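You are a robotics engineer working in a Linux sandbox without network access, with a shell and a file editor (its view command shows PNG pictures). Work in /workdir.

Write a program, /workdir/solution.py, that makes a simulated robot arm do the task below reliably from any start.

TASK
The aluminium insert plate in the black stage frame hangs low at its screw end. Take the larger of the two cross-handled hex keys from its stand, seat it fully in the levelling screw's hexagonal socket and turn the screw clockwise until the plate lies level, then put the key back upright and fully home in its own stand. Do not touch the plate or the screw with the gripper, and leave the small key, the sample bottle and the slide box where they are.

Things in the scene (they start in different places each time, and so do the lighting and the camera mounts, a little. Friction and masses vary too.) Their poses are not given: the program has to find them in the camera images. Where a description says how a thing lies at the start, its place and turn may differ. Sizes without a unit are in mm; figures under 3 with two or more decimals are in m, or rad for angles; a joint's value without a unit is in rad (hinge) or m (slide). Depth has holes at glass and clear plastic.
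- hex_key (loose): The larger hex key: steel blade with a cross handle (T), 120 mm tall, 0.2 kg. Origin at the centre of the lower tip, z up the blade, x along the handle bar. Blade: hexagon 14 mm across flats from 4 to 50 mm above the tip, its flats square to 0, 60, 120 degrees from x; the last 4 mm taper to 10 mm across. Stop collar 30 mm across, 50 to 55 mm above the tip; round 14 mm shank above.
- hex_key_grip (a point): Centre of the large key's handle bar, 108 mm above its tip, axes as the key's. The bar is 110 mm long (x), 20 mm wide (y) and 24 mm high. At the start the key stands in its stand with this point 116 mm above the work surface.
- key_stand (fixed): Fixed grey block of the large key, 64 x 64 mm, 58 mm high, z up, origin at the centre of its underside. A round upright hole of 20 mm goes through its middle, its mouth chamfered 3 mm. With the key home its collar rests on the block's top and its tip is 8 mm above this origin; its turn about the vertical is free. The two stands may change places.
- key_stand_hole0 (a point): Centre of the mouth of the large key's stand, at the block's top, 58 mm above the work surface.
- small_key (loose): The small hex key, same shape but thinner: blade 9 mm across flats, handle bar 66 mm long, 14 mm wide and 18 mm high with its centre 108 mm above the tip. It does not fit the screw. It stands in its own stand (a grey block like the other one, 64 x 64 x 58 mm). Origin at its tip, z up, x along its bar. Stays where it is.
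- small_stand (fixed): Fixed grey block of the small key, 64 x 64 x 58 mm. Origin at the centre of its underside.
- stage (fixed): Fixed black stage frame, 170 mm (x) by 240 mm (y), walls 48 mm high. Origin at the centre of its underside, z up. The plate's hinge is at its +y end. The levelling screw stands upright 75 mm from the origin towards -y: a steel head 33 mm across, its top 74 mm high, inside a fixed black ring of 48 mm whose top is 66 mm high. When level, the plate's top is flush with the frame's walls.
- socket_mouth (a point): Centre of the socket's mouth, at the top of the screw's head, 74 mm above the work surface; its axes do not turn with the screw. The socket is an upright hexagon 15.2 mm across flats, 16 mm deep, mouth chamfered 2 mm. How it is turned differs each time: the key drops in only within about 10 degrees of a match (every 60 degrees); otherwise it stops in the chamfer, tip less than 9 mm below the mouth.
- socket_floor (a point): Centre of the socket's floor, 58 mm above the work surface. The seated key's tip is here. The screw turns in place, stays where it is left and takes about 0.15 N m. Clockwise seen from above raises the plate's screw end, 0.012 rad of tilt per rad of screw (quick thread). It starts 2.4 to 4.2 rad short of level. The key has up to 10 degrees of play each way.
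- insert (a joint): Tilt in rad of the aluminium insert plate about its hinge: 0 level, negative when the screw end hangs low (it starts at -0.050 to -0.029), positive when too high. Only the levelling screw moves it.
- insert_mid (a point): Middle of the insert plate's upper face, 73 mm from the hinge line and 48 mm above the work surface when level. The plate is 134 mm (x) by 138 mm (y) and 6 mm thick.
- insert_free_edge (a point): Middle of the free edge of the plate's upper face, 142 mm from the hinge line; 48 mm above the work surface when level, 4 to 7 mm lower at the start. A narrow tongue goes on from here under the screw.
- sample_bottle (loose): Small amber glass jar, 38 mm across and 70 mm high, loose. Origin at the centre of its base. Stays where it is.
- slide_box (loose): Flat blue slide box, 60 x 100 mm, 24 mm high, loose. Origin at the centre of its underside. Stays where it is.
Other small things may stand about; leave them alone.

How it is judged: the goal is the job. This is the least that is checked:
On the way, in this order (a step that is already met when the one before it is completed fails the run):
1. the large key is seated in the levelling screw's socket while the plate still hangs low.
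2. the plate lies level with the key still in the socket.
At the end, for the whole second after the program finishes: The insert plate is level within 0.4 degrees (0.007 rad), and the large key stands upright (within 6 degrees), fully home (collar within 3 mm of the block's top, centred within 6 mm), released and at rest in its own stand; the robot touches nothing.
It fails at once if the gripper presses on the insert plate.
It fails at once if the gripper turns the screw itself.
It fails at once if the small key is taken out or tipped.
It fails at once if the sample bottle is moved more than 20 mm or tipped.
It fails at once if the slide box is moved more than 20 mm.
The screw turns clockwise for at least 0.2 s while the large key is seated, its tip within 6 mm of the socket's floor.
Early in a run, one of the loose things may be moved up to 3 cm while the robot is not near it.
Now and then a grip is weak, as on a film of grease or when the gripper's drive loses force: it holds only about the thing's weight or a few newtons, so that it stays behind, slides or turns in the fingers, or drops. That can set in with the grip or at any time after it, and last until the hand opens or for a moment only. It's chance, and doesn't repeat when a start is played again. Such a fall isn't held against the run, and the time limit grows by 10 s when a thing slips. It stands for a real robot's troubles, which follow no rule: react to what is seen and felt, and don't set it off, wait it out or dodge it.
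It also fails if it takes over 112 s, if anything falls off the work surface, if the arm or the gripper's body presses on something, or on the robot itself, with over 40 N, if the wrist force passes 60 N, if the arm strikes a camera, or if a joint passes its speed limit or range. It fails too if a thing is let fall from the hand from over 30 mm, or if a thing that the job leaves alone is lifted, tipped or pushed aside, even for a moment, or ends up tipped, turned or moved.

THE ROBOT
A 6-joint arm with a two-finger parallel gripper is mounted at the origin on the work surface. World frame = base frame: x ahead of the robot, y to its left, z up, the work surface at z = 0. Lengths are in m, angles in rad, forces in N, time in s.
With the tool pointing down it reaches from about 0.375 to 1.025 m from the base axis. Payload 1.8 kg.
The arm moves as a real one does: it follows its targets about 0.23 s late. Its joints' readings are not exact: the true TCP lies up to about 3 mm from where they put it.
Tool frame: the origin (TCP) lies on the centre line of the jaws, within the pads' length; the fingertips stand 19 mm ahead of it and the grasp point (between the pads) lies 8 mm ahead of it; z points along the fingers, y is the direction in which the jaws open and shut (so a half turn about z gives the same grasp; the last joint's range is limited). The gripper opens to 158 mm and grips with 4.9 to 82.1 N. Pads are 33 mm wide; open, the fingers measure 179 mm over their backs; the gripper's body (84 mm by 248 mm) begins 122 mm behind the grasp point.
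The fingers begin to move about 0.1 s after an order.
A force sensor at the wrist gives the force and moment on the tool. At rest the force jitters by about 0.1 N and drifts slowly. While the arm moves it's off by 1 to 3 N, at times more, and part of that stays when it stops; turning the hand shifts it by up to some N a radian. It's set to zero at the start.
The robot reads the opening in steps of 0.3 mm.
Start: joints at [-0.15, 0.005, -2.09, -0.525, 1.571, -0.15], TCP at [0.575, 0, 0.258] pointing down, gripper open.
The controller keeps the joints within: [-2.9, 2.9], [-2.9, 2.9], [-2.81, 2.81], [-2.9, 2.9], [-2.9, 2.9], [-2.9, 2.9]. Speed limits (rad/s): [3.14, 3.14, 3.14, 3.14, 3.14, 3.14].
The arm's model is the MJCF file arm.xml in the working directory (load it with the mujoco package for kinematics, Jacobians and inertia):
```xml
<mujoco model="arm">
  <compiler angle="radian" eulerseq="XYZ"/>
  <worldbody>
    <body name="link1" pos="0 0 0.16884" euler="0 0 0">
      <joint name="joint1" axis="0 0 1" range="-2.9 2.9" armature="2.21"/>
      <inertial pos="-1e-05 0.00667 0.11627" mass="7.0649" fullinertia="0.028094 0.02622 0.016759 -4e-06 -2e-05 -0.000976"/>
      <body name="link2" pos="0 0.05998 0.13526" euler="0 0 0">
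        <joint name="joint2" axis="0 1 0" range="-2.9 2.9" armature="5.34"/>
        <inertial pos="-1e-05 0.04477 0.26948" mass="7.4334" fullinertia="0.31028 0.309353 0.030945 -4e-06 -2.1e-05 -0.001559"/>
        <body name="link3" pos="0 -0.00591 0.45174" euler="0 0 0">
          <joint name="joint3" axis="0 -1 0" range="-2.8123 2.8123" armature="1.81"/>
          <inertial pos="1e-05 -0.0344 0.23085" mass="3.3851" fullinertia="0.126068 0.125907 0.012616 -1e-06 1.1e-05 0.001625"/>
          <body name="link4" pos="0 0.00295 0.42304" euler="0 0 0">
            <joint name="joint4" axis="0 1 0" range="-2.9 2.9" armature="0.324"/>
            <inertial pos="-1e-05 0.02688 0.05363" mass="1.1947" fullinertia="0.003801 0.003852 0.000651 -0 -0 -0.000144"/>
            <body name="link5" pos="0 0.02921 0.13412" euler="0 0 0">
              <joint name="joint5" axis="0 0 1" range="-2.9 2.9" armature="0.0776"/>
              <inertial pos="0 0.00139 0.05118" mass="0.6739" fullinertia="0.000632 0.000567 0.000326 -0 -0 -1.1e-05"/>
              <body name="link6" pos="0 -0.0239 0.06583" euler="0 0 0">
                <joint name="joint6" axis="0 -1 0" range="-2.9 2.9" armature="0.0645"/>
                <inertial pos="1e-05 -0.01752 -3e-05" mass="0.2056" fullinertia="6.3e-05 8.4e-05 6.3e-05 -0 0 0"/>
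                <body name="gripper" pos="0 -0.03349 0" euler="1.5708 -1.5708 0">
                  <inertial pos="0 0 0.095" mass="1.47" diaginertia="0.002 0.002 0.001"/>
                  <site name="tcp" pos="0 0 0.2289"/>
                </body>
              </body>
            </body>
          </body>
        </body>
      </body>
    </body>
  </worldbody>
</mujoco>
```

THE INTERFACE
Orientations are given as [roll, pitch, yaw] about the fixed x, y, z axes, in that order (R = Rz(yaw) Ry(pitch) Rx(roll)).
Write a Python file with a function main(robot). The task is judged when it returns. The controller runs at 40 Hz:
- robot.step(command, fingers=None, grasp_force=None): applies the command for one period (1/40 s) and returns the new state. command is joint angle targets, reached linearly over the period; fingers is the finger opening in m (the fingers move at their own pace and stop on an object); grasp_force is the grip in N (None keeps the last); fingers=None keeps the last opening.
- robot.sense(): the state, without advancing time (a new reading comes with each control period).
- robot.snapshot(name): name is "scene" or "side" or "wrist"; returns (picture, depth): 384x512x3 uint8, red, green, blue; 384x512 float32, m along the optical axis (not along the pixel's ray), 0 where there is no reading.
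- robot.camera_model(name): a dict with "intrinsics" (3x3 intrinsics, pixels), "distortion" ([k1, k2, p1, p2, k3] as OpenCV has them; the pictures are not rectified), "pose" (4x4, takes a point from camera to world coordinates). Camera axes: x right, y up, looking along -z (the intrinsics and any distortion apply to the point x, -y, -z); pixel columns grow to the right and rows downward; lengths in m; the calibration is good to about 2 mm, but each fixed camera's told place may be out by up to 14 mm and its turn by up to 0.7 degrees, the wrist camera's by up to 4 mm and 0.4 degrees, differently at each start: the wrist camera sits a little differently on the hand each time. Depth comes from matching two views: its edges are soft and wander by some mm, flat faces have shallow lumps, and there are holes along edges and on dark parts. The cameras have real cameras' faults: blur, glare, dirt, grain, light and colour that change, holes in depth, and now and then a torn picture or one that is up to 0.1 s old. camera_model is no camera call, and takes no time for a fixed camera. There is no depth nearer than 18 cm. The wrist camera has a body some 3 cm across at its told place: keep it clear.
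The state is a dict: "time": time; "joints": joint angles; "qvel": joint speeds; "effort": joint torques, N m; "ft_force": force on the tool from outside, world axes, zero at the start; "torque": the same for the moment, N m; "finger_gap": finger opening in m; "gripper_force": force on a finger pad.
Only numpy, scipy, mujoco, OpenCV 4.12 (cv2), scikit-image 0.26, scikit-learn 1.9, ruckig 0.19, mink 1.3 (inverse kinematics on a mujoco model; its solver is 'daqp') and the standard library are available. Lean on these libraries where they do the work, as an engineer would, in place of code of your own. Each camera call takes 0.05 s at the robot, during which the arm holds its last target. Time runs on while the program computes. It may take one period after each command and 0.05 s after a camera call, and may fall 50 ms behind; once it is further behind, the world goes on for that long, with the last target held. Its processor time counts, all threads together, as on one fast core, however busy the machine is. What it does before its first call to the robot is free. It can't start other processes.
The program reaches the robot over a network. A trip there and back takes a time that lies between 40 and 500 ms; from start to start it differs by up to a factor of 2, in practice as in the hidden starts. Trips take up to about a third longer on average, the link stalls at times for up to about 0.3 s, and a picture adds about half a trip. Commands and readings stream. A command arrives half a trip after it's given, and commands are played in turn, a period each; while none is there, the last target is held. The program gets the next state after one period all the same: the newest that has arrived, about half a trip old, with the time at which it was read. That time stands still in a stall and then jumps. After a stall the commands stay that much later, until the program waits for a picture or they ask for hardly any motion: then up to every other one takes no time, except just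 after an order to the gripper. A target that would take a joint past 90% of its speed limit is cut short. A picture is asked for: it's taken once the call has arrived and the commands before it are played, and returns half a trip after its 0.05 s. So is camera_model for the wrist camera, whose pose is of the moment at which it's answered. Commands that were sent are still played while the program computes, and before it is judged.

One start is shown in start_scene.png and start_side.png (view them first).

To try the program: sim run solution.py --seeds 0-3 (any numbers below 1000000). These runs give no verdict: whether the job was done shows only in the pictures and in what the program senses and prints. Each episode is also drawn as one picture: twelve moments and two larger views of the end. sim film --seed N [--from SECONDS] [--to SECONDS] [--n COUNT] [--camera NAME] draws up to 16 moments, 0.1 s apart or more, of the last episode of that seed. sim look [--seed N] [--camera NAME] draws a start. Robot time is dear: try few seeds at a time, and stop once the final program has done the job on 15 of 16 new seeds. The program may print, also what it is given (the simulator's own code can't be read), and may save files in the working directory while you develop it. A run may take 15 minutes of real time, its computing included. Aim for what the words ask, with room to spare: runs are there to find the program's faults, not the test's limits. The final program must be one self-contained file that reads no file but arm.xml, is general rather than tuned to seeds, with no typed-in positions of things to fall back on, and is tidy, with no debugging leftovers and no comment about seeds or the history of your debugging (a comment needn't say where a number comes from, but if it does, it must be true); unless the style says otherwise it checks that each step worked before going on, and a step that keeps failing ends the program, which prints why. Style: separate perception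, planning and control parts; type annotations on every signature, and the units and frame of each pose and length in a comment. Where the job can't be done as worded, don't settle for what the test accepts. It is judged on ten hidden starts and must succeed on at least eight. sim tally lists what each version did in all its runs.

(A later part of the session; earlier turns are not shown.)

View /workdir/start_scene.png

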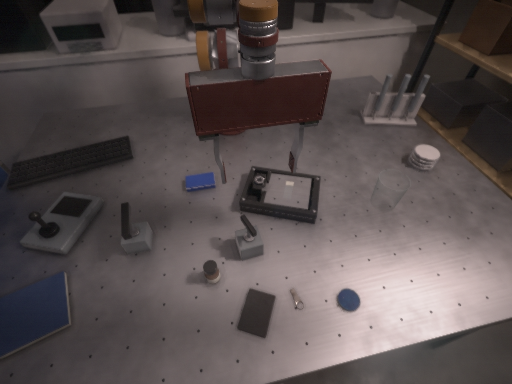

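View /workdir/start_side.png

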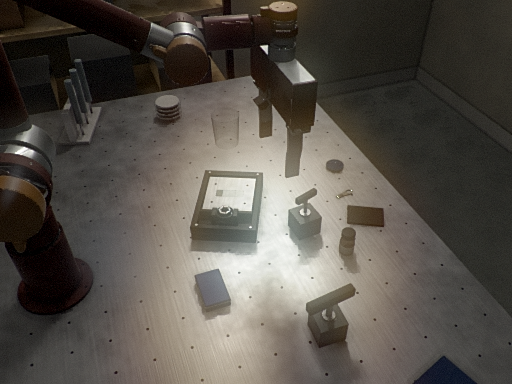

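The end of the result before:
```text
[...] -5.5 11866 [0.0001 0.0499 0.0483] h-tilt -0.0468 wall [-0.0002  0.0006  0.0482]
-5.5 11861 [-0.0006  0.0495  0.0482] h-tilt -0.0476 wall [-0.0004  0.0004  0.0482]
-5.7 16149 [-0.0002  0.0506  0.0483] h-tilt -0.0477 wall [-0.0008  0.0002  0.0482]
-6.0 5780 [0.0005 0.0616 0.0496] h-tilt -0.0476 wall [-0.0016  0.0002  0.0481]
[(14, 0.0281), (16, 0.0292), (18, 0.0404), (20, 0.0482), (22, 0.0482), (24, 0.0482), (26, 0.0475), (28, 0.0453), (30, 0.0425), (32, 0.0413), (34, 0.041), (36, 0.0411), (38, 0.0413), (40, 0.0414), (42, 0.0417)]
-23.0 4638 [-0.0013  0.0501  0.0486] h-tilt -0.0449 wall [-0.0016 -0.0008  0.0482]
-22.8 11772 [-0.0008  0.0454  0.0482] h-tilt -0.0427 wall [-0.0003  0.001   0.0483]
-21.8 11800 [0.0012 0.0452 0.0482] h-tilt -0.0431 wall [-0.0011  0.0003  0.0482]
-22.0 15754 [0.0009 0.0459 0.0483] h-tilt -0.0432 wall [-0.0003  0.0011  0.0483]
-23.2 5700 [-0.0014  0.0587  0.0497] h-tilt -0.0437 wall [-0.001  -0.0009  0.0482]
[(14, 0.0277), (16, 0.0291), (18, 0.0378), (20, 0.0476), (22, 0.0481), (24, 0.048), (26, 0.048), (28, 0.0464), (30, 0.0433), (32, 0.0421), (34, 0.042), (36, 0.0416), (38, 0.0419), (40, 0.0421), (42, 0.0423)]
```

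```bash
cd /workdir; cat > solution.py <<'E'
"""Level the stage's insert plate with the large hex key, then put the key back.

Lengths are in m, angles in rad, forces in N, times in s. Unless a comment says otherwise,
positions are in the world frame as the joint readings give it, and a "height" is measured from
the work surface as seen in the same picture.
"""
from __future__ import annotations

from dataclasses import dataclass, replace
from typing import Any, Callable, Sequence

import cv2
import mujoco
import numpy as np
from scipy.interpolate import CubicSpline
from scipy.optimize import minimize
from scipy.spatial.transform import Rotation

Array = np.ndarray

# The large key (key frame: origin at the tip, z up the blade, x along the bar), m.
KEY_LENGTH = 0.120
BAR_LENGTH, BAR_WIDTH, BAR_HEIGHT = 0.110, 0.020, 0.024
# Heights over the work surface, m.
STAND_TOP, HOME_TIP = 0.058, 0.008
SOCKET_MOUTH, SOCKET_FLOOR = 0.074, 0.058
WALL_TOP = 0.048
# The stage (screw frame: origin on the screw's axis, y towards the hinge), m.
STAGE_HALF = np.array([0.085, 0.120])
STAGE_CENTRE_Y, HINGE_Y = 0.075, 0.172
HEAD_APOTHEM, MOUTH_APOTHEM = 0.015, 0.0092  # the outlines of the head's bright top face
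TILT_PER_TURN = 0.012  # rad of plate per rad of screw
KEY_PLAY = np.radians(10)
HEX = np.pi / 3
# The robot.
PERIOD = 1 / 40
REACH = (0.35, 1.025)  # m from the base axis
GRASP_AHEAD = 0.008  # m from the TCP to the grasp point, along tool z
FULL_OPENING = 0.158  # m


class StepFailed(Exception):
    """A step did not have its intended result."""


def rot2(angle: float) -> Array:
    """The 2x2 rotation by an angle."""
    c, s = np.cos(angle), np.sin(angle)
    return np.array([[c, -s], [s, c]])


def wrap(angle: float, period: float) -> float:
    """The equivalent angle within half a period of zero."""
    return (angle + period / 2) % period - period / 2


def transform(matrix: Array, points: Array) -> Array:
    """Points (..., 3) taken through a 4x4 matrix."""
    return points @ matrix[:3, :3].T + matrix[:3, 3]


# --------------------------------------------------------------------------------------------
# Perception
# --------------------------------------------------------------------------------------------

@dataclass(frozen=True)
class Stage:
    screw: Array  # (x, y) of the screw's axis, world, m
    yaw: float  # of the stage frame, world

    def local(self, points: Array) -> Array:
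        """(x, y) of world points in the screw frame, m."""
        return (points[:, :2] - self.screw) @ rot2(self.yaw)


@dataclass(frozen=True)
class Bar:
    centre: Array  # (x, y, height) of the middle of the bar's top face, world, m
    yaw: float  # of its long axis, world, modulo a half turn


@dataclass(frozen=True)
class Hold:
    """How the key sits between the jaws."""
    top: Array  # middle of the bar's top face, tool frame, m
    pitch: float  # of the blade from tool z, about tool y

    @property
    def tip(self) -> Array:
        """The key's tip, tool frame, m."""
        return self.top + KEY_LENGTH * np.array([np.sin(self.pitch), 0, np.cos(self.pitch)])


def fit_plane(points: Array, start: Array, bands: Sequence[float]) -> Array:
    """(a, b, c) of z = a x + b y + c, refitted to the points within ever narrower bands (m)."""
    design = np.c_[points[:, :2], np.ones(len(points))]
    plane = start
    for band in bands:
        near = np.abs(points[:, 2] - design @ plane) < band
        if near.sum() < 50:
            raise StepFailed("too few depth readings on a flat face")
        plane = np.linalg.lstsq(design[near], points[near, 2], rcond=None)[0]
    return plane


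class View:
    """One picture with its depth, levelled on the work surface."""

    def __init__(self, picture: Array, depth: Array, model: dict[str, Array], pose: Array) -> None:
        """pose: 4x4, camera to world, m."""
        self.picture, self.depth, self.model, self.pose = picture, depth, model, pose
        rows, cols = np.nonzero(depth > 0)
        if len(rows) < 1000:
            raise StepFailed("the picture has no depth")
        pixels = np.c_[cols, rows].astype(np.float32)[:, None]
        rays = cv2.undistortPoints(pixels, model["intrinsics"], model["distortion"])[:, 0]
        seen = np.c_[rays[:, 0], -rays[:, 1], -np.ones(len(rays))] * depth[rows, cols, None]
        self.world = transform(pose, seen)  # (n, 3), world, m
        sample = self.world[::11]
        low = sample[(np.abs(sample[:, 2]) < 0.03) & (np.hypot(*sample[:, :2].T) < REACH[1])]
        if len(low) < 200:
            raise StepFailed("the work surface is not in the picture")
        self.table = fit_plane(low, np.array([0, 0, np.median(low[:, 2])]),
                               (0.015, 0.008, 0.004, 0.003))
        self.levelling = np.eye(4)  # takes world (x, y, z) to (x, y, height)
        self.levelling[2, [0, 1, 3]] = -self.table
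        self.points = transform(self.levelling, self.world)  # (n, 3) of (x, y, height), m

    def floor(self, xy: Array) -> float:
        """World z of the work surface at world (x, y), m."""
        return float(self.table @ [*xy, 1])

    def near(self, xy: Array, radius: float, low: float, high: float) -> Array:
        """The points (x, y, height) in an upright cylinder round world (x, y), m."""
        layer = self.points[(self.points[:, 2] > low) & (self.points[:, 2] < high)]
        return layer[np.linalg.norm(layer[:, :2] - xy, axis=1) < radius]

    def brightness_sampler(self) -> Callable[[Array], Array]:
        """A function that gives the log brightness at points (x, y, height), m."""
        grey = self.picture.astype(np.float32) @ np.float32([0.25, 0.5, 0.25])
        image = np.log(cv2.GaussianBlur(grey, (0, 0), 0.7) + 10)
        to_camera = np.linalg.inv(self.levelling @ self.pose)

        def sample(points: Array) -> Array:
            optical = transform(to_camera, points) * [1, -1, -1]
            pixels = cv2.projectPoints(optical, np.zeros(3), np.zeros(3),
                                       self.model["intrinsics"], self.model["distortion"])[0]
            return cv2.remap(image, pixels.astype(np.float32), None, cv2.INTER_CUBIC)[:, 0]
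        return sample


class Survey:
    """Coarse search of the whole reach: templates slid over height bands seen from above."""

    CELL = 0.005  # m
    CORNER = np.array([0.0, -1.05])  # world (x, y) of cell (0, 0), m
    SHAPE = (210, 420)

    def __init__(self, views: Sequence[View]) -> None:
        self.views = views
        self.cells = np.stack(np.indices(self.SHAPE), -1) * self.CELL + self.CORNER
        radius = np.linalg.norm(self.cells, axis=-1)
        self.reachable = (radius > REACH[0]) & (radius < REACH[1])

    def band(self, low: float, high: float) -> Array:
        """Per cell, the share of the views that see something between two heights (m)."""
        share = np.zeros(self.SHAPE, np.float32)
        for view in self.views:
            inside = view.points[(view.points[:, 2] > low) & (view.points[:, 2] < high)]
            index = np.round((inside[:, :2] - self.CORNER) / self.CELL).astype(int)
            index = index[((index >= 0) & (index < self.SHAPE)).all(axis=1)]
            share[index[:, 0], index[:, 1]] += 1 / len(self.views)
        return share

    def match(self, bands: Sequence[Array], template: Callable[[Array, Array], list[Array]],
              radius: float, period: float) -> tuple[Array, float]:
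        """World (x, y) in m and yaw at which a template (a weight map per band) fits best."""
        n = int(radius / self.CELL)
        offsets = np.stack(np.mgrid[-n:n + 1, -n:n + 1], -1) * self.CELL
        fits = []
        for yaw in np.arange(-period / 2, period / 2, np.radians(10)):
            local = offsets @ rot2(yaw)
            score = self.reachable * sum(
                cv2.filter2D(band, -1, weight.astype(np.float32), borderType=cv2.BORDER_CONSTANT)
                for band, weight in zip(bands, template(local[..., 0], local[..., 1])))
            fits.append((score.max(), self.cells.reshape(-1, 2)[score.argmax()], yaw))
        return max(fits, key=lambda fit: fit[0])[1:]

    def stage(self) -> Stage:
        """The stage: a raised rectangle with the screw standing out near one end."""
        def template(x: Array, y: Array) -> list[Array]:
            beyond = np.maximum(np.abs(x) - STAGE_HALF[0], np.abs(y) - STAGE_HALF[1])
            inside, around = 1.0 * (beyond < 0), 1.0 * ((beyond >= 0) & (beyond < 0.02))
            screw = 1.0 * (np.hypot(x, y + STAGE_CENTRE_Y) < 0.025)
            return [around - inside, inside - screw - around, 4 * screw - around]
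        bands = [self.band(-0.02, 0.015), self.band(0.036, 0.056), self.band(0.056, 0.085)]
        centre, yaw = self.match(bands, template, 0.18, 2 * np.pi)
        return Stage(centre + rot2(yaw) @ [0, -STAGE_CENTRE_Y], yaw)

    def large_key(self) -> Bar:
        """The large key: a long free-standing bar over a block."""
        def template(x: Array, y: Array) -> list[Array]:
            beyond = np.maximum(np.abs(x) - BAR_LENGTH / 2, np.abs(y) - BAR_WIDTH / 2)
            block = 0.15 * (np.hypot(x, y) < 0.034)
            return [(beyond < 0.002) - 0.5 * ((beyond > 0.01) & (beyond < 0.03)), block, -block]
        bands = [self.band(0.105, 0.135), self.band(0.036, 0.085), self.band(-0.02, 0.015)]
        centre, yaw = self.match(bands, template, 0.09, np.pi)
        return Bar(np.r_[centre, HOME_TIP + KEY_LENGTH], yaw)


def fit_outline(view: View, outline: Array, to_bright: Array, xy: Array,
                yaws: Sequence[float]) -> tuple[Array, float]:
    """World (x, y) in m and yaw at which an outline best lies on the picture's edges.

    outline: (n, 3) of (x, y) in the thing's frame and height, m.
    to_bright: (n, 2), unit normals in that frame, towards the brighter side.
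    """
    sample = view.brightness_sampler()
    unit = np.array([0.001, 0.001, 0.001 / np.abs(outline[:, :2]).max()])  # 1 mm on the outline

    def cost(scaled: Array, reach: float) -> float:
        x, y, yaw = scaled * unit
        on_edge = np.c_[outline[:, :2] @ rot2(yaw).T + [x, y], outline[:, 2]]
        across = np.c_[reach * to_bright @ rot2(yaw).T, np.zeros(len(outline))]
        bright, dark = np.split(sample(np.r_[on_edge + across, on_edge - across]), 2)
        return -float(np.tanh(bright - dark).mean())

    best = min((np.r_[xy, yaw] / unit for yaw in yaws), key=lambda start: cost(start, 0.0015))
    for reach in (0.002, 0.0008):
        simplex = best + np.r_[np.zeros((1, 3)), np.eye(3)] * reach * 700
        best = minimize(cost, best, args=(reach,), method="Nelder-Mead",
                        options={"initial_simplex": simplex, "xatol": 0.03, "fatol": 1}).x
    if cost(best, 0.0015) > -0.1:
        raise StepFailed("no clear outline in the picture")
    x, y, yaw = best * unit
    return np.array([x, y]), yaw


def locate_socket(view: View, guess: Array) -> tuple[Array, float]:
    """The socket's world (x, y) in m, and the yaw of a normal to its flats."""
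    xy = guess
    for radius in (0.045, 0.025):
        head = view.near(xy, radius, SOCKET_MOUTH - 0.004, SOCKET_MOUTH + 0.004)
        if len(head) < 100:
            raise StepFailed("the screw's head is not where it was expected")
        xy = head[:, :2].mean(axis=0)
    outline, to_bright = [], []
    for side in range(6):
        for apothem, sign in ((HEAD_APOTHEM, -1), (MOUTH_APOTHEM, 1)):
            for along in np.linspace(-0.45, 0.45, 7):
                outline.append([*rot2(side * HEX) @ [apothem, along * apothem], SOCKET_MOUTH])
                to_bright.append(rot2(side * HEX) @ [sign, 0])
    centre, yaw = fit_outline(view, np.array(outline), np.array(to_bright), xy,
                              np.arange(0, HEX, HEX / 12))
    if np.linalg.norm(centre - xy) > 0.004:
        raise StepFailed("picture and depth disagree on the screw's place")
    return centre, yaw


def align_stage(view: View, stage: Stage) -> Stage:
    """The stage with its yaw refined, turning its outline about the screw."""
    points = view.near(stage.screw, 0.23, -0.01, 0.06)[::5]
    vote = np.where(points[:, 2] > 0.025, 1, -1)

    def score(candidate: Stage) -> int:
        inside = np.abs(candidate.local(points) - [0, STAGE_CENTRE_Y]) < STAGE_HALF
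        return vote[inside.all(axis=1)].sum()
    turns = np.radians(np.arange(-15, 15.1, 0.5))
    return max((replace(stage, yaw=stage.yaw + turn) for turn in turns), key=score)


def plate_tilt(view: View, stage: Stage) -> float:
    """The plate's tilt (negative: screw end low), from its height against the frame's walls."""
    points = view.near(stage.screw, 0.2, WALL_TOP - 0.010, WALL_TOP + 0.006)
    x, y = stage.local(points).T
    walls = points[(np.abs(np.abs(x) - 0.078) < 0.003) & (y > -0.035) & (y < 0.16), 2]
    walls = walls[np.abs(walls - WALL_TOP) < 0.002]
    specimen = (np.abs(x) < 0.047) & (np.abs(y - 0.1) < 0.02)  # the slide lying on the plate
    plate = (np.abs(x) < 0.058) & (y > 0.038) & (y < 0.12) & ~specimen
    if plate.sum() < 200:
        raise StepFailed("too little of the plate is in the picture")
    level = np.median(walls) if len(walls) > 100 else WALL_TOP
    return float(np.median((points[plate, 2] - level) / (HINGE_Y - y[plate])))


def largest_patch(xy: Array) -> Array:
    """Mask of the points (n, 2), in m, that form the largest connected patch."""
    index = np.round((xy - xy.min(axis=0)) / 0.002).astype(int)
    grid = np.zeros(index.max(axis=0) + 1, np.uint8)
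    grid[index[:, 0], index[:, 1]] = 1
    labels = cv2.connectedComponents(cv2.dilate(grid, np.ones((3, 3), np.uint8)))[1]
    label = labels[index[:, 0], index[:, 1]]
    return label == np.bincount(label).argmax()


def locate_bar(view: View, guess: Bar) -> Bar:
    """The bar of the large key where it stands upright near a guess."""
    top = guess.centre[2]
    points = view.near(guess.centre[:2], 0.085, top - 0.008, top + 0.014)
    if len(points) < 200:
        raise StepFailed("no key stands where it was expected")
    points = points[largest_patch(points[:, :2])]
    middle = points[:, :2].mean(axis=0)
    direction = np.linalg.eigh(np.cov(points[:, :2].T))[1][:, 1]
    yaw = guess.yaw + wrap(np.arctan2(direction[1], direction[0]) - guess.yaw, np.pi)
    low, high = np.percentile((points[:, :2] - middle) @ rot2(yaw), [0.5, 99.5], axis=0)
    if abs(high[0] - low[0] - BAR_LENGTH) > 0.015:
        raise StepFailed("the bar in the picture is not the large key's")
    middle = middle + rot2(yaw) @ (low + high) / 2
    top = float(np.median(points[:, 2]))

    camera = (view.pose[:2, 3] - middle) @ rot2(yaw)  # bar frame, m
    half = np.array([BAR_LENGTH, BAR_WIDTH]) / 2
    outline, to_bright = [], []
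    for normal in np.array([[1, 0], [-1, 0], [0, 1], [0, -1]]):
        side_in_sight = camera @ normal > half @ np.abs(normal)
        for along in np.linspace(-0.75, 0.75, 16):
            edge = half * (normal + along * normal[::-1])
            outline.append([*edge, top - BAR_HEIGHT * side_in_sight])
            to_bright.append(normal)
    centre, yaw = fit_outline(view, np.array(outline), np.array(to_bright), middle, [yaw])
    if np.linalg.norm(centre - middle) > 0.004:
        raise StepFailed("picture and depth disagree on the key's place")
    return Bar(np.r_[centre, top], yaw)


def locate_in_hand(view: View, tool: Array) -> Hold | None:
    """The key between the closed jaws, or None. tool: 4x4, tool to world, m."""
    points = transform(np.linalg.inv(tool), view.world)
    x, y, z = points.T
    strip = points[(np.abs(y) < 0.006) & (np.abs(x) < 0.075) & (z > -0.04) & (z < 0.045)]
    clear = strip[(np.abs(strip[:, 0] - 0.005) < 0.04)]
    if len(clear) < 150:
        return None
    plane = fit_plane(clear, np.array([0, 0, np.median(clear[:, 2])]), (0.02, 0.005, 0.002, 0.001))
    pitch = -np.arctan(plane[0])
    on_top = strip[np.abs(strip[:, 2] - plane[0] * strip[:, 0] - plane[2]) < 0.003]
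    middle = np.percentile(on_top[:, 0], 99.5) - BAR_LENGTH / 2 * np.cos(pitch)
    return Hold(np.array([middle, 0, plane[0] * middle + plane[2]]), pitch)


# --------------------------------------------------------------------------------------------
# Planning
# --------------------------------------------------------------------------------------------

@dataclass(frozen=True)
class Pose:
    """A pose of the tool whose jaws' axis is level."""
    position: Array  # TCP, world, m
    yaw: float  # of tool x, world; not wrapped, so that it follows the last joint
    tilt: float = 0.0  # of tool z from straight down, about tool y

    @property
    def matrix(self) -> Array:
        """4x4, tool to world, m."""
        matrix = np.eye(4)
        matrix[:3, :3] = Rotation.from_euler("xyz", [np.pi, -self.tilt, self.yaw]).as_matrix()
        matrix[:3, 3] = self.position
        return matrix

    def shifted(self, offset: Sequence[float]) -> Pose:
        """The pose moved by (x, y, z), world, m."""
        return replace(self, position=self.position + offset)

    def at_z(self, z: float) -> Pose:
        """The pose moved up or down to a world z, m."""
        return replace(self, position=np.r_[self.position[:2], z])

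    def towards(self, goal: Pose, share: float) -> Pose:
        """The pose a share of the way to a goal."""
        return Pose(self.position + share * (goal.position - self.position),
                    self.yaw + share * (goal.yaw - self.yaw),
                    self.tilt + share * (goal.tilt - self.tilt))


def pose_placing(point: Array, target: Array, yaw: float, tilt: float = 0.0) -> Pose:
    """The pose that brings a point of the tool frame (m) to a world target (m)."""
    return Pose(target - Pose(np.zeros(3), yaw, tilt).matrix[:3, :3] @ point, yaw, tilt)


def yaw_for_wrist(yaw: float, period: float, xy: Array, wrist: float) -> float:
    """The yaw, modulo a period, that over world (x, y) puts the last joint nearest an angle."""
    wanted = np.arctan2(xy[1], xy[0]) - wrist
    return wanted + wrap(yaw - wanted, period)


class Planner:
    """Kinematics and smooth straight-line paths."""

    JOINT_SPEED = 2.3  # rad/s, peak
    JOINT_MARGIN = 0.03  # rad kept from the ends of the range

    def __init__(self) -> None:
        self.model = mujoco.MjModel.from_xml_path("arm.xml")
        self.data = mujoco.MjData(self.model)

    def tool(self, joints: Array) -> Array:
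        """4x4, tool to world, m."""
        self.data.qpos[:] = joints
        mujoco.mj_kinematics(self.model, self.data)
        matrix = np.eye(4)
        matrix[:3, :3], matrix[:3, 3] = self.data.site_xmat[0].reshape(3, 3), self.data.site_xpos[0]
        return matrix

    def joints(self, pose: Pose, nearby: Array) -> Array:
        """The joint angles for a pose, by Newton steps from those of a nearby pose."""
        goal, joints, jacobian = pose.matrix, nearby.copy(), np.zeros((6, 6))
        for _ in range(20):
            now = self.tool(joints)
            error = np.r_[goal[:3, 3] - now[:3, 3],
                          Rotation.from_matrix(goal[:3, :3] @ now[:3, :3].T).as_rotvec()]
            if np.abs(error).max() < 1e-5:
                if (np.abs(joints) > self.model.jnt_range[:, 1] - self.JOINT_MARGIN).any():
                    break
                return joints
            mujoco.mj_comPos(self.model, self.data)
            mujoco.mj_jacSite(self.model, self.data, jacobian[:3], jacobian[3:], 0)
            joints += np.linalg.lstsq(jacobian, error, rcond=None)[0]
        raise StepFailed("a pose is out of the arm's range")

    def line(self, start: Pose, goal: Pose, joints: Array, speed: float, spin: float) -> Array:
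        """Joint targets, one per period, of a minimum-jerk move; peak speeds in m/s and rad/s."""
        shares = np.linspace(0, 1, 16)
        knots = [joints]
        for share in shares[1:]:
            knots.append(self.joints(start.towards(goal, share), knots[-1]))
        steepest = np.abs(np.diff(knots, axis=0)).max() / shares[1]
        distance = np.linalg.norm(goal.position - start.position)
        duration = max(0.4, 1.875 * distance / speed, 1.875 * steepest / spin)
        u = np.linspace(0, 1, int(duration / PERIOD) + 2)[1:]
        return CubicSpline(shares, knots)(u ** 3 * (10 - 15 * u + 6 * u ** 2))


# --------------------------------------------------------------------------------------------
# Control
# --------------------------------------------------------------------------------------------

class Arm:
    """Free moves, guarded moves and the gripper."""

    GRIP_FORCE = 45.0  # N
    CONTACT_FORCE = 8.0  # N, upwards, that ends a guarded descent
    SIDE_FORCE = 25.0  # N, sideways, that ends a guarded move

    def __init__(self, robot: Any, planner: Planner) -> None:
        self.robot, self.planner = robot, planner
        self.state = robot.sense()
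        self.target = np.array(self.state["joints"])
        tool = self.tool()
        self.pose = Pose(tool[:3, 3], np.arctan2(tool[1, 0], tool[0, 0]))  # as last commanded
        self.opening = FULL_OPENING  # m, as last commanded
        self.force_zero = np.zeros(3)

    def tool(self) -> Array:
        """The measured pose: 4x4, tool to world, m."""
        return self.planner.tool(self.state["joints"])

    def force(self) -> Array:
        """The force on the tool since the last tare, world axes, N."""
        return self.state["ft_force"] - self.force_zero

    def step(self) -> None:
        """Send the current targets for one period."""
        self.state = self.robot.step(self.target, self.opening, self.GRIP_FORCE)

    def command(self, pose: Pose) -> None:
        """Go to a pose very near the current one, in one period."""
        self.target, self.pose = self.planner.joints(pose, self.target), pose
        self.step()

    def move(self, goal: Pose, speed: float = 0.4, spin: float = Planner.JOINT_SPEED) -> None:
        """Send a straight move; peak speeds in m/s and rad/s."""
        for self.target in self.planner.line(self.pose, goal, self.target, speed, spin):
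            self.step()
        self.pose = goal

    def settle(self, tolerance: float = 0.0006, timeout: float = 2.5) -> None:
        """Wait until every joint has been within a tolerance (rad) of its target for a moment."""
        calm = 0
        for _ in range(int(timeout / PERIOD)):
            self.step()
            calm = calm + 1 if np.abs(self.state["joints"] - self.target).max() < tolerance else 0
            if calm == 4:
                return

    def tare(self) -> None:
        """Take the present force as zero."""
        readings = []
        for _ in range(4):
            self.step()
            readings.append(self.state["ft_force"])
        self.force_zero = np.mean(readings, axis=0)

    def set_fingers(self, opening: float) -> float:
        """Order an opening (m), wait until the fingers stand, and return their gap (m)."""
        self.opening = opening
        start, gaps = self.state["finger_gap"], []
        for _ in range(int(3.0 / PERIOD)):
            self.step()
            gaps.append((self.state["time"], self.state["finger_gap"]))
            time, gap = gaps[-1]
            earlier = [g for t, g in gaps if t <= time - 0.2]
            begun = abs(gap - start) > 0.002 or abs(gap - opening) < 0.002
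            if begun and earlier and abs(earlier[-1] - gap) < 0.0005:
                break
        return self.state["finger_gap"]

    def descend(self, z: float, lead: float = 0.003, timeout: float = 8.0) -> bool:
        """Lower the TCP to a world z (m), giving way sideways. True if contact stopped it.

        The target stays within `lead` (m) of the measured position, which bounds the force that
        can build up before the delayed readings tell of a contact.
        """
        for _ in range(int(timeout / PERIOD)):
            force, measured = self.force(), self.tool()[2, 3]
            side = np.linalg.norm(force[:2])
            if force[2] > self.CONTACT_FORCE or side > self.SIDE_FORCE:
                self.command(self.pose.at_z(measured))
                return True
            if measured < z + 0.0003:
                break
            commanded = self.pose.position[2]
            next_z = min(commanded, max(z, measured - lead, commanded - 0.02 * PERIOD))
            self.command(self.pose.shifted([*self.give_way(force), next_z - commanded]))
        return False

    @staticmethod
    def give_way(force: Array) -> Array:
        """World (x, y) step in m, for one period, that eases a sideways force (N)."""
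        side = np.linalg.norm(force[:2])
        return force[:2] / max(side, 1e-6) * np.clip(side - 3.0, 0, 10) * 0.0002 * PERIOD

    def twist(self, angle: float, spin: float = 1.0) -> None:
        """Turn the tool about the vertical (positive: clockwise from above), giving way sideways."""
        count = int(max(0.5, np.pi / 2 * abs(angle) / spin) / PERIOD)
        for turn in np.diff(angle * (1 - np.cos(np.linspace(0, np.pi, count + 1))) / 2):
            force = self.force()
            if np.linalg.norm(force) > self.SIDE_FORCE or abs(self.state["torque"][2]) > 1.5:
                raise StepFailed("the key binds while turning")
            shifted = self.pose.shifted([*self.give_way(force), 0])
            self.command(replace(shifted, yaw=self.pose.yaw - turn))


class Cameras:
    """Takes views, and keeps the wrist camera's calibration."""

    def __init__(self, robot: Any, arm: Arm) -> None:
        self.robot, self.arm = robot, arm
        self.wrist_model = robot.camera_model("wrist")
        arm.state = robot.sense()
        self.mount = np.linalg.inv(arm.tool()) @ self.wrist_model["pose"]  # camera to tool, m

    def fixed(self, name: str) -> View:
        """A view from a fixed camera."""
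        model = self.robot.camera_model(name)
        return View(*self.robot.snapshot(name), model, model["pose"])

    def wrist(self) -> View:
        """A view from the wrist camera; the arm must be at rest."""
        picture, depth = self.robot.snapshot("wrist")
        self.arm.state = self.robot.sense()
        return View(picture, depth, self.wrist_model, self.arm.tool() @ self.mount)

    def confirmed(self, measure: Callable[[View], Sequence[float]],
                  tolerance: Sequence[float]) -> tuple[Array, View]:
        """The mean of two wrist-camera measurements that agree, and the later view."""
        readings, why = [], "the pictures keep disagreeing"
        for _ in range(5):
            try:
                view = self.wrist()
                reading = np.array(measure(view))
            except StepFailed as failure:
                why = str(failure)
                continue
            for other in readings:
                if (np.abs(reading - other) < tolerance).all():
                    return (reading + other) / 2, view
            readings.append(reading)
        raise StepFailed(why)

    def calibrate(self, first: View, second: View, apart: Array, height: float) -> None:
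        """Correct the mount from two views half a turn of the tool apart, the arm at the second.

        apart: world (x, y), m, from where the first view puts a point at a height (m) to where the
        second does. The mount's error turns with the tool, so it is half of any disagreement.
        """
        slope = (second.table[:2] - first.table[:2]) / 2
        turn = Rotation.from_rotvec([-slope[1], slope[0], 0]).as_matrix()
        pose = second.pose.copy()
        pose[:3, :3] = turn @ pose[:3, :3]
        sight = np.array([0, 0, height - pose[2, 3]])
        pose[:2, 3] -= apart / 2 + (turn @ sight - sight)[:2]
        self.mount = self.mount @ np.linalg.inv(second.pose) @ pose


# --------------------------------------------------------------------------------------------
# The job
# --------------------------------------------------------------------------------------------

class Job:
    """The sequence of steps, each with its check."""

    LOOK_ABOVE = 0.040  # m of TCP over the thing looked at
    CARRY_TIP = 0.145  # m, height of the carried key's tip: clear of the small key
    TRAVEL_Z = 0.19  # m, world z of the TCP of the empty hand
    APPROACH_OPENING = 0.06  # m
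    GRASP_DEPTH = 0.014  # m from the bar's top down to the grasp point
    LEVEL_AIM = 0.002  # rad of plate tilt

    def __init__(self, robot: Any, planner: Planner) -> None:
        self.arm = Arm(robot, planner)
        self.cameras = Cameras(robot, self.arm)

    def say(self, text: str) -> None:
        print(f"{self.arm.state['time']:5.1f} s  {text}")

    def travel(self, goal: Pose, z: float) -> None:
        """Go to a pose, moving sideways only at or above a world z (m), and come to rest."""
        arm = self.arm
        if np.linalg.norm(goal.position[:2] - arm.pose.position[:2]) > 0.02:
            if arm.pose.position[2] < z - 0.002:
                arm.move(arm.pose.at_z(z), speed=0.3)
            if goal.position[2] < z:
                arm.move(goal.at_z(z))
        arm.move(goal, speed=0.3)
        arm.settle()

    def survey(self) -> None:
        survey = Survey([self.cameras.fixed("scene"), self.cameras.fixed("side")])
        self.stage, self.home = survey.stage(), survey.large_key()

    def see_socket(self) -> tuple[Array, float, View]:
        def measure(view: View) -> list[float]:
            xy, yaw = locate_socket(view, self.stage.screw)
            return [*xy, np.cos(6 * yaw), np.sin(6 * yaw)]
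        (x, y, c, s), view = self.cameras.confirmed(measure, [0.0007, 0.0007, 0.3, 0.3])
        return np.array([x, y]), np.arctan2(s, c) / 6, view

    def inspect_stage(self) -> None:
        arm = self.arm
        yaw = yaw_for_wrist(self.stage.yaw + np.pi / 2, np.pi, self.stage.screw, -np.pi / 2)
        pose = Pose(np.r_[self.stage.screw, SOCKET_MOUTH + self.LOOK_ABOVE], yaw)
        self.travel(pose, self.TRAVEL_Z)
        xy1, hex1, first = self.see_socket()
        self.travel(replace(pose, yaw=yaw - np.pi), self.TRAVEL_Z)
        xy2, hex2, second = self.see_socket()
        self.cameras.calibrate(first, second, xy2 - xy1, SOCKET_MOUTH)
        self.socket_yaw = hex1 + wrap(hex2 - hex1, HEX) / 2
        stages = [align_stage(v, replace(self.stage, screw=xy)) for v, xy in ((first, xy1), (second, xy2))]
        tilts = [plate_tilt(v, s) for v, s in zip((first, second), stages)]
        self.stage = Stage((xy1 + xy2) / 2, (stages[0].yaw + stages[1].yaw) / 2)
        self.tilt = np.mean(tilts)
        self.socket_floor = (first.floor(xy1) + second.floor(xy2)) / 2
        self.say(f"socket {self.stage} apart {xy2-xy1} hex {np.degrees([hex1,hex2])} tilts {tilts} floor {self.socket_floor}")

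    def see_bar(self, guess: Bar) -> tuple[Bar, View]:
        def measure(view: View) -> list[float]:
            bar = locate_bar(view, guess)
            return [*bar.centre, bar.yaw]
        reading, view = self.cameras.confirmed(measure, [0.0008, 0.0008, 0.001, 0.02])
        return Bar(reading[:3], reading[3]), view

    def see_hold(self) -> Hold:
        view = self.cameras.wrist()
        hold = locate_in_hand(view, self.arm.tool())
        tip = transform(view.levelling @ self.arm.tool(), hold.tip)
        self.say(f"hold {hold} tip {tip} gap {self.arm.state['finger_gap']:.4f} {self.arm.state['gripper_force']:.1f} F {self.arm.state['ft_force']}")
        return hold

    def run(self) -> None:
        arm = self.arm
        self.survey()
        self.inspect_stage()
        yaw = yaw_for_wrist(self.home.yaw, np.pi, self.home.centre, 0)
        self.travel(Pose(self.home.centre + [0, 0, self.LOOK_ABOVE], yaw), self.TRAVEL_Z)
        self.home, view = self.see_bar(replace(self.home, yaw=yaw))
        floor = view.floor(self.home.centre[:2])
        self.say(f"{self.home} floor {floor}")
        arm.opening = self.APPROACH_OPENING
        grasp = Pose(self.home.centre + [0, 0, floor / 2 + GRASP_AHEAD - self.GRASP_DEPTH], self.home.yaw)
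        arm.move(grasp.shifted([0, 0, 0.03]))
        arm.move(grasp, speed=0.08)
        arm.settle()
        arm.set_fingers(0.0)
        hold = self.see_hold()
        arm.move(grasp.shifted([0, 0, 0.02]), speed=0.08)
        arm.settle(0.002)
        hold = self.see_hold()
        tip = np.array([0, 0, hold.tip[2]])
        yaw = yaw_for_wrist(self.socket_yaw, HEX, self.stage.screw, -2.15)
        above = pose_placing(tip, np.r_[self.stage.screw, SOCKET_MOUTH + 0.004 + self.socket_floor], yaw)
        self.travel(above, self.CARRY_TIP + tip[2])
        hold = self.see_hold()
        arm.tare()
        r = arm.descend(SOCKET_FLOOR + self.socket_floor + tip[2] - 0.002)
        self.say(f"contact {r}")
        arm.move(arm.pose.shifted([0, 0, 0.0005]))
        arm.settle(timeout=0.8)
        hold = self.see_hold()
        arm.twist(-self.tilt / TILT_PER_TURN + KEY_PLAY)
        arm.settle(0.003)
        self.say(f"tilt {[plate_tilt(self.cameras.wrist(), self.stage) for _ in range(2)]}")
        hold = self.see_hold()
        arm.twist(-KEY_PLAY / 2)
        arm.move(arm.pose.shifted([0, 0, 0.025]), speed=0.05)
        arm.settle(0.002)
        hold = self.see_hold()
        self.travel(grasp.shifted([0, 0, 0.056]), self.CARRY_TIP + tip[2])
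        hold = self.see_hold()
        arm.tare()
        arm.descend(grasp.position[2] + 0.04, lead=0.005)
        arm.move(arm.pose.at_z(grasp.position[2] + 0.004), speed=0.05)
        r = arm.descend(grasp.position[2] - 0.002)
        self.say(f"contact {r}")
        hold = self.see_hold()
        arm.set_fingers(self.APPROACH_OPENING)
        arm.opening = FULL_OPENING
        self.travel(grasp.shifted([0, 0, 0.046]), 0)
        self.say(f"{self.see_bar(self.home)[0]}")


def main(robot: Any) -> None:
    np.set_printoptions(precision=4, suppress=True)
    try:
        Job(robot, Planner()).run()
    except StepFailed as failure:
        print(f"Stopped: {failure}")
E
cat > t5.py <<'E'
from solution import *
import pickle,glob,time
np.set_printoptions(precision=4,suppress=True,linewidth=200)
for f in sorted(glob.glob('data/v*')):
    o=pickle.load(open(f,'rb'))
    for v in o['views']:
        t=time.process_time();V=View(v['im'],v['d'],v['m'],v['m']['pose']);t1=time.process_time()-t
        if v['tag']=='s':
            xy,a=locate_socket(V,o['st'][1]+rot2(o['st'][2])@[0,-.075]);t2=time.process_time()-t;st=align_stage(V,Stage(xy,o['st'][2]));print(xy,np.degrees(a)%60,np.degrees(st.yaw),plate_tilt(V,st),t1,t2)
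        else: print(locate_bar(V,Bar(np.r_[o['ky'][1],.128],o['ky'][2])),time.process_time()-t)
E
OMP_NUM_THREADS=1 python t5.py
cat > logtail.py <<'E'

_main=main
class _R:
    def __init__(s,r): s.r=r;s.log=[];s.shots=[]
    def step(s,c,f=None,g=None):
        st=s.r.step(c,f,g);s.log.append(dict(st,cmd=np.array(c),f=f));return st
    def sense(s): return s.r.sense()
    def camera_model(s,n): return s.r.camera_model(n)
    def snapshot(s,n):
        im,d=s.r.snapshot(n);s.shots.append(dict(n=n,im=im,d=d,s=s.r.sense(),m=s.r.camera_model(n) if n!='wrist' else None));return im,d
def main(robot):
    import pickle,os,traceback
    r=_R(robot);keep={}
    init=Cameras.__init__
    def wrapped(self,*a): init(self,*a);keep['c']=self
    Cameras.__init__=wrapped
    try:_main(r)
    except Exception: print(traceback.format_exc())
    f='data/r_%d.pkl'%os.getpid();print(f)
    pickle.dump(dict(log=r.log,shots=r.shots,mount=keep['c'].mount,model=keep['c'].wrist_model),open(f,'wb'))
E
cat > dev.sh <<'E'
cat solution.py $2 logtail.py > dev.py; sim run dev.py --seeds $1
E
```

```text
[0.5436 0.0373] 32.09230057894116 -21.0 -0.03677467111819832 0.023964619999999992 0.03778306499999995
[0.5444 0.0306] 32.16679021661852 -22.0 -0.03614076352259142 0.018433032999999988 0.029998169000000074
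[0.5444 0.0306] 31.956515648451095 -21.5 -0.036092405582397256 0.01563515400000004 0.027894748999999996
[0.5446 0.0307] 32.91635297944977 -21.5 -0.03680778390052591 0.015339553999999977 0.026639740000000023
[0.5433 0.0369] 33.02711052901689 -21.5 -0.037084189807081176 0.01778345300000006 0.030459177999999976
Bar(centre=array([ 0.5222, -0.3158,  0.1279]), yaw=np.float64(0.3600509265865735)) 0.030134595000000042
Bar(centre=array([ 0.5263, -0.3179,  0.1279]), yaw=np.float64(0.36073331815710297)) 0.030494709000000064
Bar(centre=array([ 0.5206, -0.3196,  0.128 ]), yaw=np.float64(0.36104521169818193)) 0.030376018000000005
[0.5524 0.1737] 53.375531388187376 -6.5 -0.05072649026939571 0.016618124000000067 0.029836118000000078
[0.5573 0.1774] 54.074582699513584 -5.5 -0.04921967684384894 0.014732503999999924 0.027788208999999897
[0.5568 0.1774] 54.076124046609706 -6.5 -0.04951911063756479 0.01561752400000005 0.027698760000000044
[0.557  0.1774] 53.574948981069895 -5.5 -0.04952344294778455 0.015209524000000085 0.028563289000000047
[0.5526 0.1731] 53.00632259157254 -6.0 -0.049776402793915174 0.017606412999999987 0.029939028999999895
Bar(centre=array([ 0.4   , -0.1801,  0.128 ]), yaw=np.float64(-0.24576262089097872)) 0.029063590000000028
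Bar(centre=array([ 0.4057, -0.175 ,  0.1281]), yaw=np.float64(-0.24554004021530543)) 0.028411579999999992
Bar(centre=array([ 0.4027, -0.1793,  0.1282]), yaw=np.float64(-0.24638477172540246)) 0.029040970000000055
[0.6039 0.0856] 15.98142208225749 -22.0 -0.04655221999325965 0.016938832999999986 0.028206828999999933
[0.6056 0.0852] 14.47841763167373 -22.0 -0.045846119752153296 0.015423864000000176 0.029366819000000044
[0.6056 0.0852] 14.521266768511913 -22.0 -0.0456185030448702 0.016045172999999968 0.029106387999999983
[0.6055 0.0854] 15.558274432818601 -23.0 -0.04570817081691793 0.014651634999999885 0.02885509900000005
[0.6036 0.0852] 15.241493160586193 -22.0 -0.046369796842615114 0.016426564000000088 0.028872838999999928
Bar(centre=array([ 0.4912, -0.1803,  0.1282]), yaw=np.float64(0.21297082403507464)) 0.027253506000000094
Bar(centre=array([ 0.4927, -0.1763,  0.1281]), yaw=np.float64(0.21441025640064426)) 0.02780305999999988
Bar(centre=array([ 0.4908, -0.1794,  0.1283]), yaw=np.float64(0.21167498826488534)) 0.0281637990000001
```

```bash
cd /workdir; bash dev.sh 0,5,7
```

```text
seed 0: ran (54.26 s, 0.97 s of it while the program computed)
  peaks (forces smoothed over 0.04 s; joint_speed as a share of its limit): {'wrist_N': 20.76, 'joint_speed': 0.71}
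  printed:
      9.1 s  socket Stage(screw=array([0.544 , 0.0339]), yaw=np.float64(-0.375245789178784)) apart [-0.0014  0.0063] hex [-28.2189 -26.9436] tilts [-0.03628581439917821, -0.03666821534835434] floor -0.00019381456266516278
     14.1 s  Bar(centre=array([ 0.5231, -0.3167,  0.128 ]), yaw=np.float64(0.3650055740774817)) floor -0.0006023174313997662
     17.1 s  hold Hold(top=array([-0.0006,  0.    , -0.006 ]), pitch=np.float64(-0.00043060087244558925)) tip [ 0.5225 -0.317   0.0083] gap 0.0198 45.0 F [-0.3145  0.321  -0.2546]
     18.6 s  hold Hold(top=array([-0.0006,  0.    , -0.006 ]), pitch=np.float64(-0.0006889781692350738)) tip [ 0.5224 -0.3168  0.028 ] gap 0.0198 45.0 F [-0.439  -0.1438 -2.261 ]
     22.9 s  hold Hold(top=array([-0.0006,  0.    , -0.006 ]), pitch=np.float64(-0.0004440349578723464)) tip [0.5446 0.0336 0.0783] gap 0.0198 45.0 F [-0.8351 -1.1227 -2.6115]
     27.2 s  contact True
     28.9 s  hold Hold(top=array([-0.0005,  0.    , -0.006 ]), pitch=np.float64(0.0033792728575959947)) tip [0.5454 0.0337 0.0577] gap 0.0198 45.0 F [-4.3839 -1.4832  8.0912]
     37.1 s  tilt [-0.0019444305458825896, -0.00245261033543637]
     37.5 s  hold Hold(top=array([-0.0007,  0.    , -0.006 ]), pitch=np.float64(-0.0009810151521942422)) tip [0.5433 0.0346 0.0576] gap 0.0198 45.0 F [-0.8285 -0.3422  7.0895]
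     40.0 s  hold Hold(top=array([-0.0005,  0.    , -0.006 ]), pitch=np.float64(0.005107285034703557)) tip [0.5412 0.0346 0.0829] gap 0.0198 45.0 F [ 0.1307  0.1751 -2.3224]
     44.4 s  hold Hold(top=array([-0.0006,  0.    , -0.006 ]), pitch=np.float64(0.005305520764722485)) tip [ 0.5232 -0.3168  0.0643] gap 0.0198 45.0 F [-0.5956  0.0827 -2.6013]
     49.3 s  contact True
     49.7 s  hold Hold(top=array([-0.0001,  0.    , -0.006 ]), pitch=np.float64(0.005575999512368429)) tip [ 0.5254 -0.3182  0.0083] gap 0.0198 45.0 F [-1.9465  1.2966  7.172 ]
     52.8 s  Bar(centre=array([ 0.5242, -0.3179,  0.128 ]), yaw=np.float64(0.3702525593740301))
    data/r_7367.pkl
seed 5: ran (64.08 s, 0.92 s of it while the program computed)
  peaks (forces smoothed over 0.04 s; joint_speed as a share of its limit): {'wrist_N': 19.42, 'joint_speed': 0.71}
  printed:
     10.6 s  socket Stage(screw=array([0.5549, 0.1754]), yaw=np.float64(-0.10035643198967731)) apart [-0.0047 -0.0044] hex [-5.5352 -7.7606] tilts [-0.05009673651392682, -0.04951912775593093] floor -0.0032275533821819555
     15.8 s  Bar(centre=array([ 0.4018, -0.1769,  0.1282]), yaw=np.float64(-0.24783908032872878)) floor -0.0030801745795018057
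     19.4 s  hold Hold(top=array([-0.0001,  0.    , -0.0048]), pitch=np.float64(-0.0029091685602418557)) tip [ 0.4013 -0.1768  0.0084] gap 0.0198 45.0 F [-0.0777 -0.2715 -0.3806]
     21.4 s  hold Hold(top=array([-0.0007,  0.    , -0.0048]), pitch=np.float64(-0.0026658044734686396)) tip [ 0.4008 -0.1766  0.0284] gap 0.0198 45.0 F [ 0.2464 -0.3896 -2.3377]
     26.2 s  hold Hold(top=array([-0.0006,  0.    , -0.0047]), pitch=np.float64(-0.002357594875872984)) tip [0.5553 0.1746 0.0782] gap 0.0198 45.0 F [-0.0014 -0.603  -2.1898]
     31.1 s  contact True
     32.9 s  hold Hold(top=array([-0.0006,  0.    , -0.0048]), pitch=np.float64(-0.003336872865242209)) tip [0.5564 0.1743 0.0579] gap 0.0198 45.1 F [-6.0418 -4.3999 10.8595]
     43.3 s  tilt [-0.00315591144745602, -0.003470746102598305]
     44.0 s  hold Hold(top=array([-0.001 ,  0.    , -0.0047]), pitch=np.float64(-0.0062274971699569324)) tip [0.5564 0.177  0.058 ] gap 0.0198 45.1 F [ 7.2313 -1.5212 -1.9556]
     46.9 s  hold Hold(top=array([-0.0006,  0.    , -0.0048]), pitch=np.float64(-0.003836797884592613)) tip [0.5539 0.1741 0.0835] gap 0.0198 45.0 F [ 0.4273 -0.8271 -2.4856]
     52.2 s  hold Hold(top=array([-0.0005,  0.    , -0.0048]), pitch=np.float64(-0.003282036663548785)) tip [ 0.4009 -0.1767  0.0646] gap 0.0198 45.0 F [ 0.1255 -0.1575 -2.4153]
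     58.3 s  contact True
     58.9 s  hold Hold(top=array([-0.0006,  0.    , -0.0048]), pitch=np.float64(-0.004046330516029223)) tip [ 0.4031 -0.1782  0.0084] gap 0.0198 45.0 F [-2.776   1.7822 10.0984]
     62.5 s  Bar(centre=array([ 0.4038, -0.178 ,  0.1282]), yaw=np.float64(-0.25087192959117))
    data/r_7370.pkl
seed 7: stopped at 51.19 s: the force at the wrist passed 60 N (51.19 s, 0.9 s of it while the program computed)
  peaks (forces smoothed over 0.04 s; joint_speed as a share of its limit): {'wrist_N': 61.29, 'joint_speed': 0.71}
  printed:
      9.9 s  socket Stage(screw=array([0.6361, 0.1113]), yaw=np.float64(-0.10908307824964894)) apart [0.0002 0.0017] hex [0.8642 1.4122] tilts [-0.03960222756275446, -0.039793561291540755] floor -0.00038023829759621067
     15.7 s  Bar(centre=array([ 0.4705, -0.3136,  0.1279]), yaw=np.float64(0.4941921004339686)) floor -0.0006238587958957289
     19.0 s  hold Hold(top=array([-0.0026,  0.    , -0.0059]), pitch=np.float64(0.002259043403993978)) tip [ 0.4684 -0.3147  0.0082] gap 0.0200 11.2 F [-0.5242 -0.0977  0.2326]
     20.7 s  hold Hold(top=array([-0.003 ,  0.    ,  0.0139]), pitch=np.float64(0.0009112401069409016)) tip [ 0.4679 -0.315   0.0082] gap 0.0198 11.2 F [-0.3085  0.172  -1.2023]
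     25.9 s  hold Hold(top=array([-0.0383,  0.    , -0.0292]), pitch=np.float64(-0.05479033578799463)) tip [0.6594 0.0729 0.1218] gap 0.0005 0.0 F [-0.6287 -0.2415  0.2775]
     30.5 s  contact False
     32.2 s  hold Hold(top=array([-0.0383,  0.    , -0.0297]), pitch=np.float64(-0.07665681916516816)) tip [0.6607 0.0707 0.1005] gap 0.0005 0.0 F [-0.9893  0.2108 -0.184 ]
     39.4 s  tilt [-0.03854358536814082, -0.03792282662682027]
     39.8 s  hold Hold(top=array([-0.0385,  0.    , -0.0293]), pitch=np.float64(-0.05581171147288213)) tip [0.6273 0.1557 0.1005] gap 0.0005 0.0 F [-0.2615 -0.4333 -0.1944]
     42.4 s  hold Hold(top=array([-0.0382,  0.    , -0.0288]), pitch=np.float64(-0.051562660656881754)) tip [0.6235 0.1536 0.1247] gap 0.0005 0.0 F [-0.4899 -0.7595 -0.5326]
     47.3 s  hold Hold(top=array([-0.0382,  0.    , -0.0297]), pitch=np.float64(-0.07033210576438495)) tip [ 0.4295 -0.3357  0.0883] gap 0.0005 0.0 F [-0.3437 -0.1039 -0.2862]
     51.0 s  contact True
seed 0 drawn, picture: /workdir/pics/film_19_0.png
seed 5 drawn, picture: /workdir/pics/film_19_5.png
seed 7 drawn, picture: /workdir/pics/film_19_7.png
3 run
```

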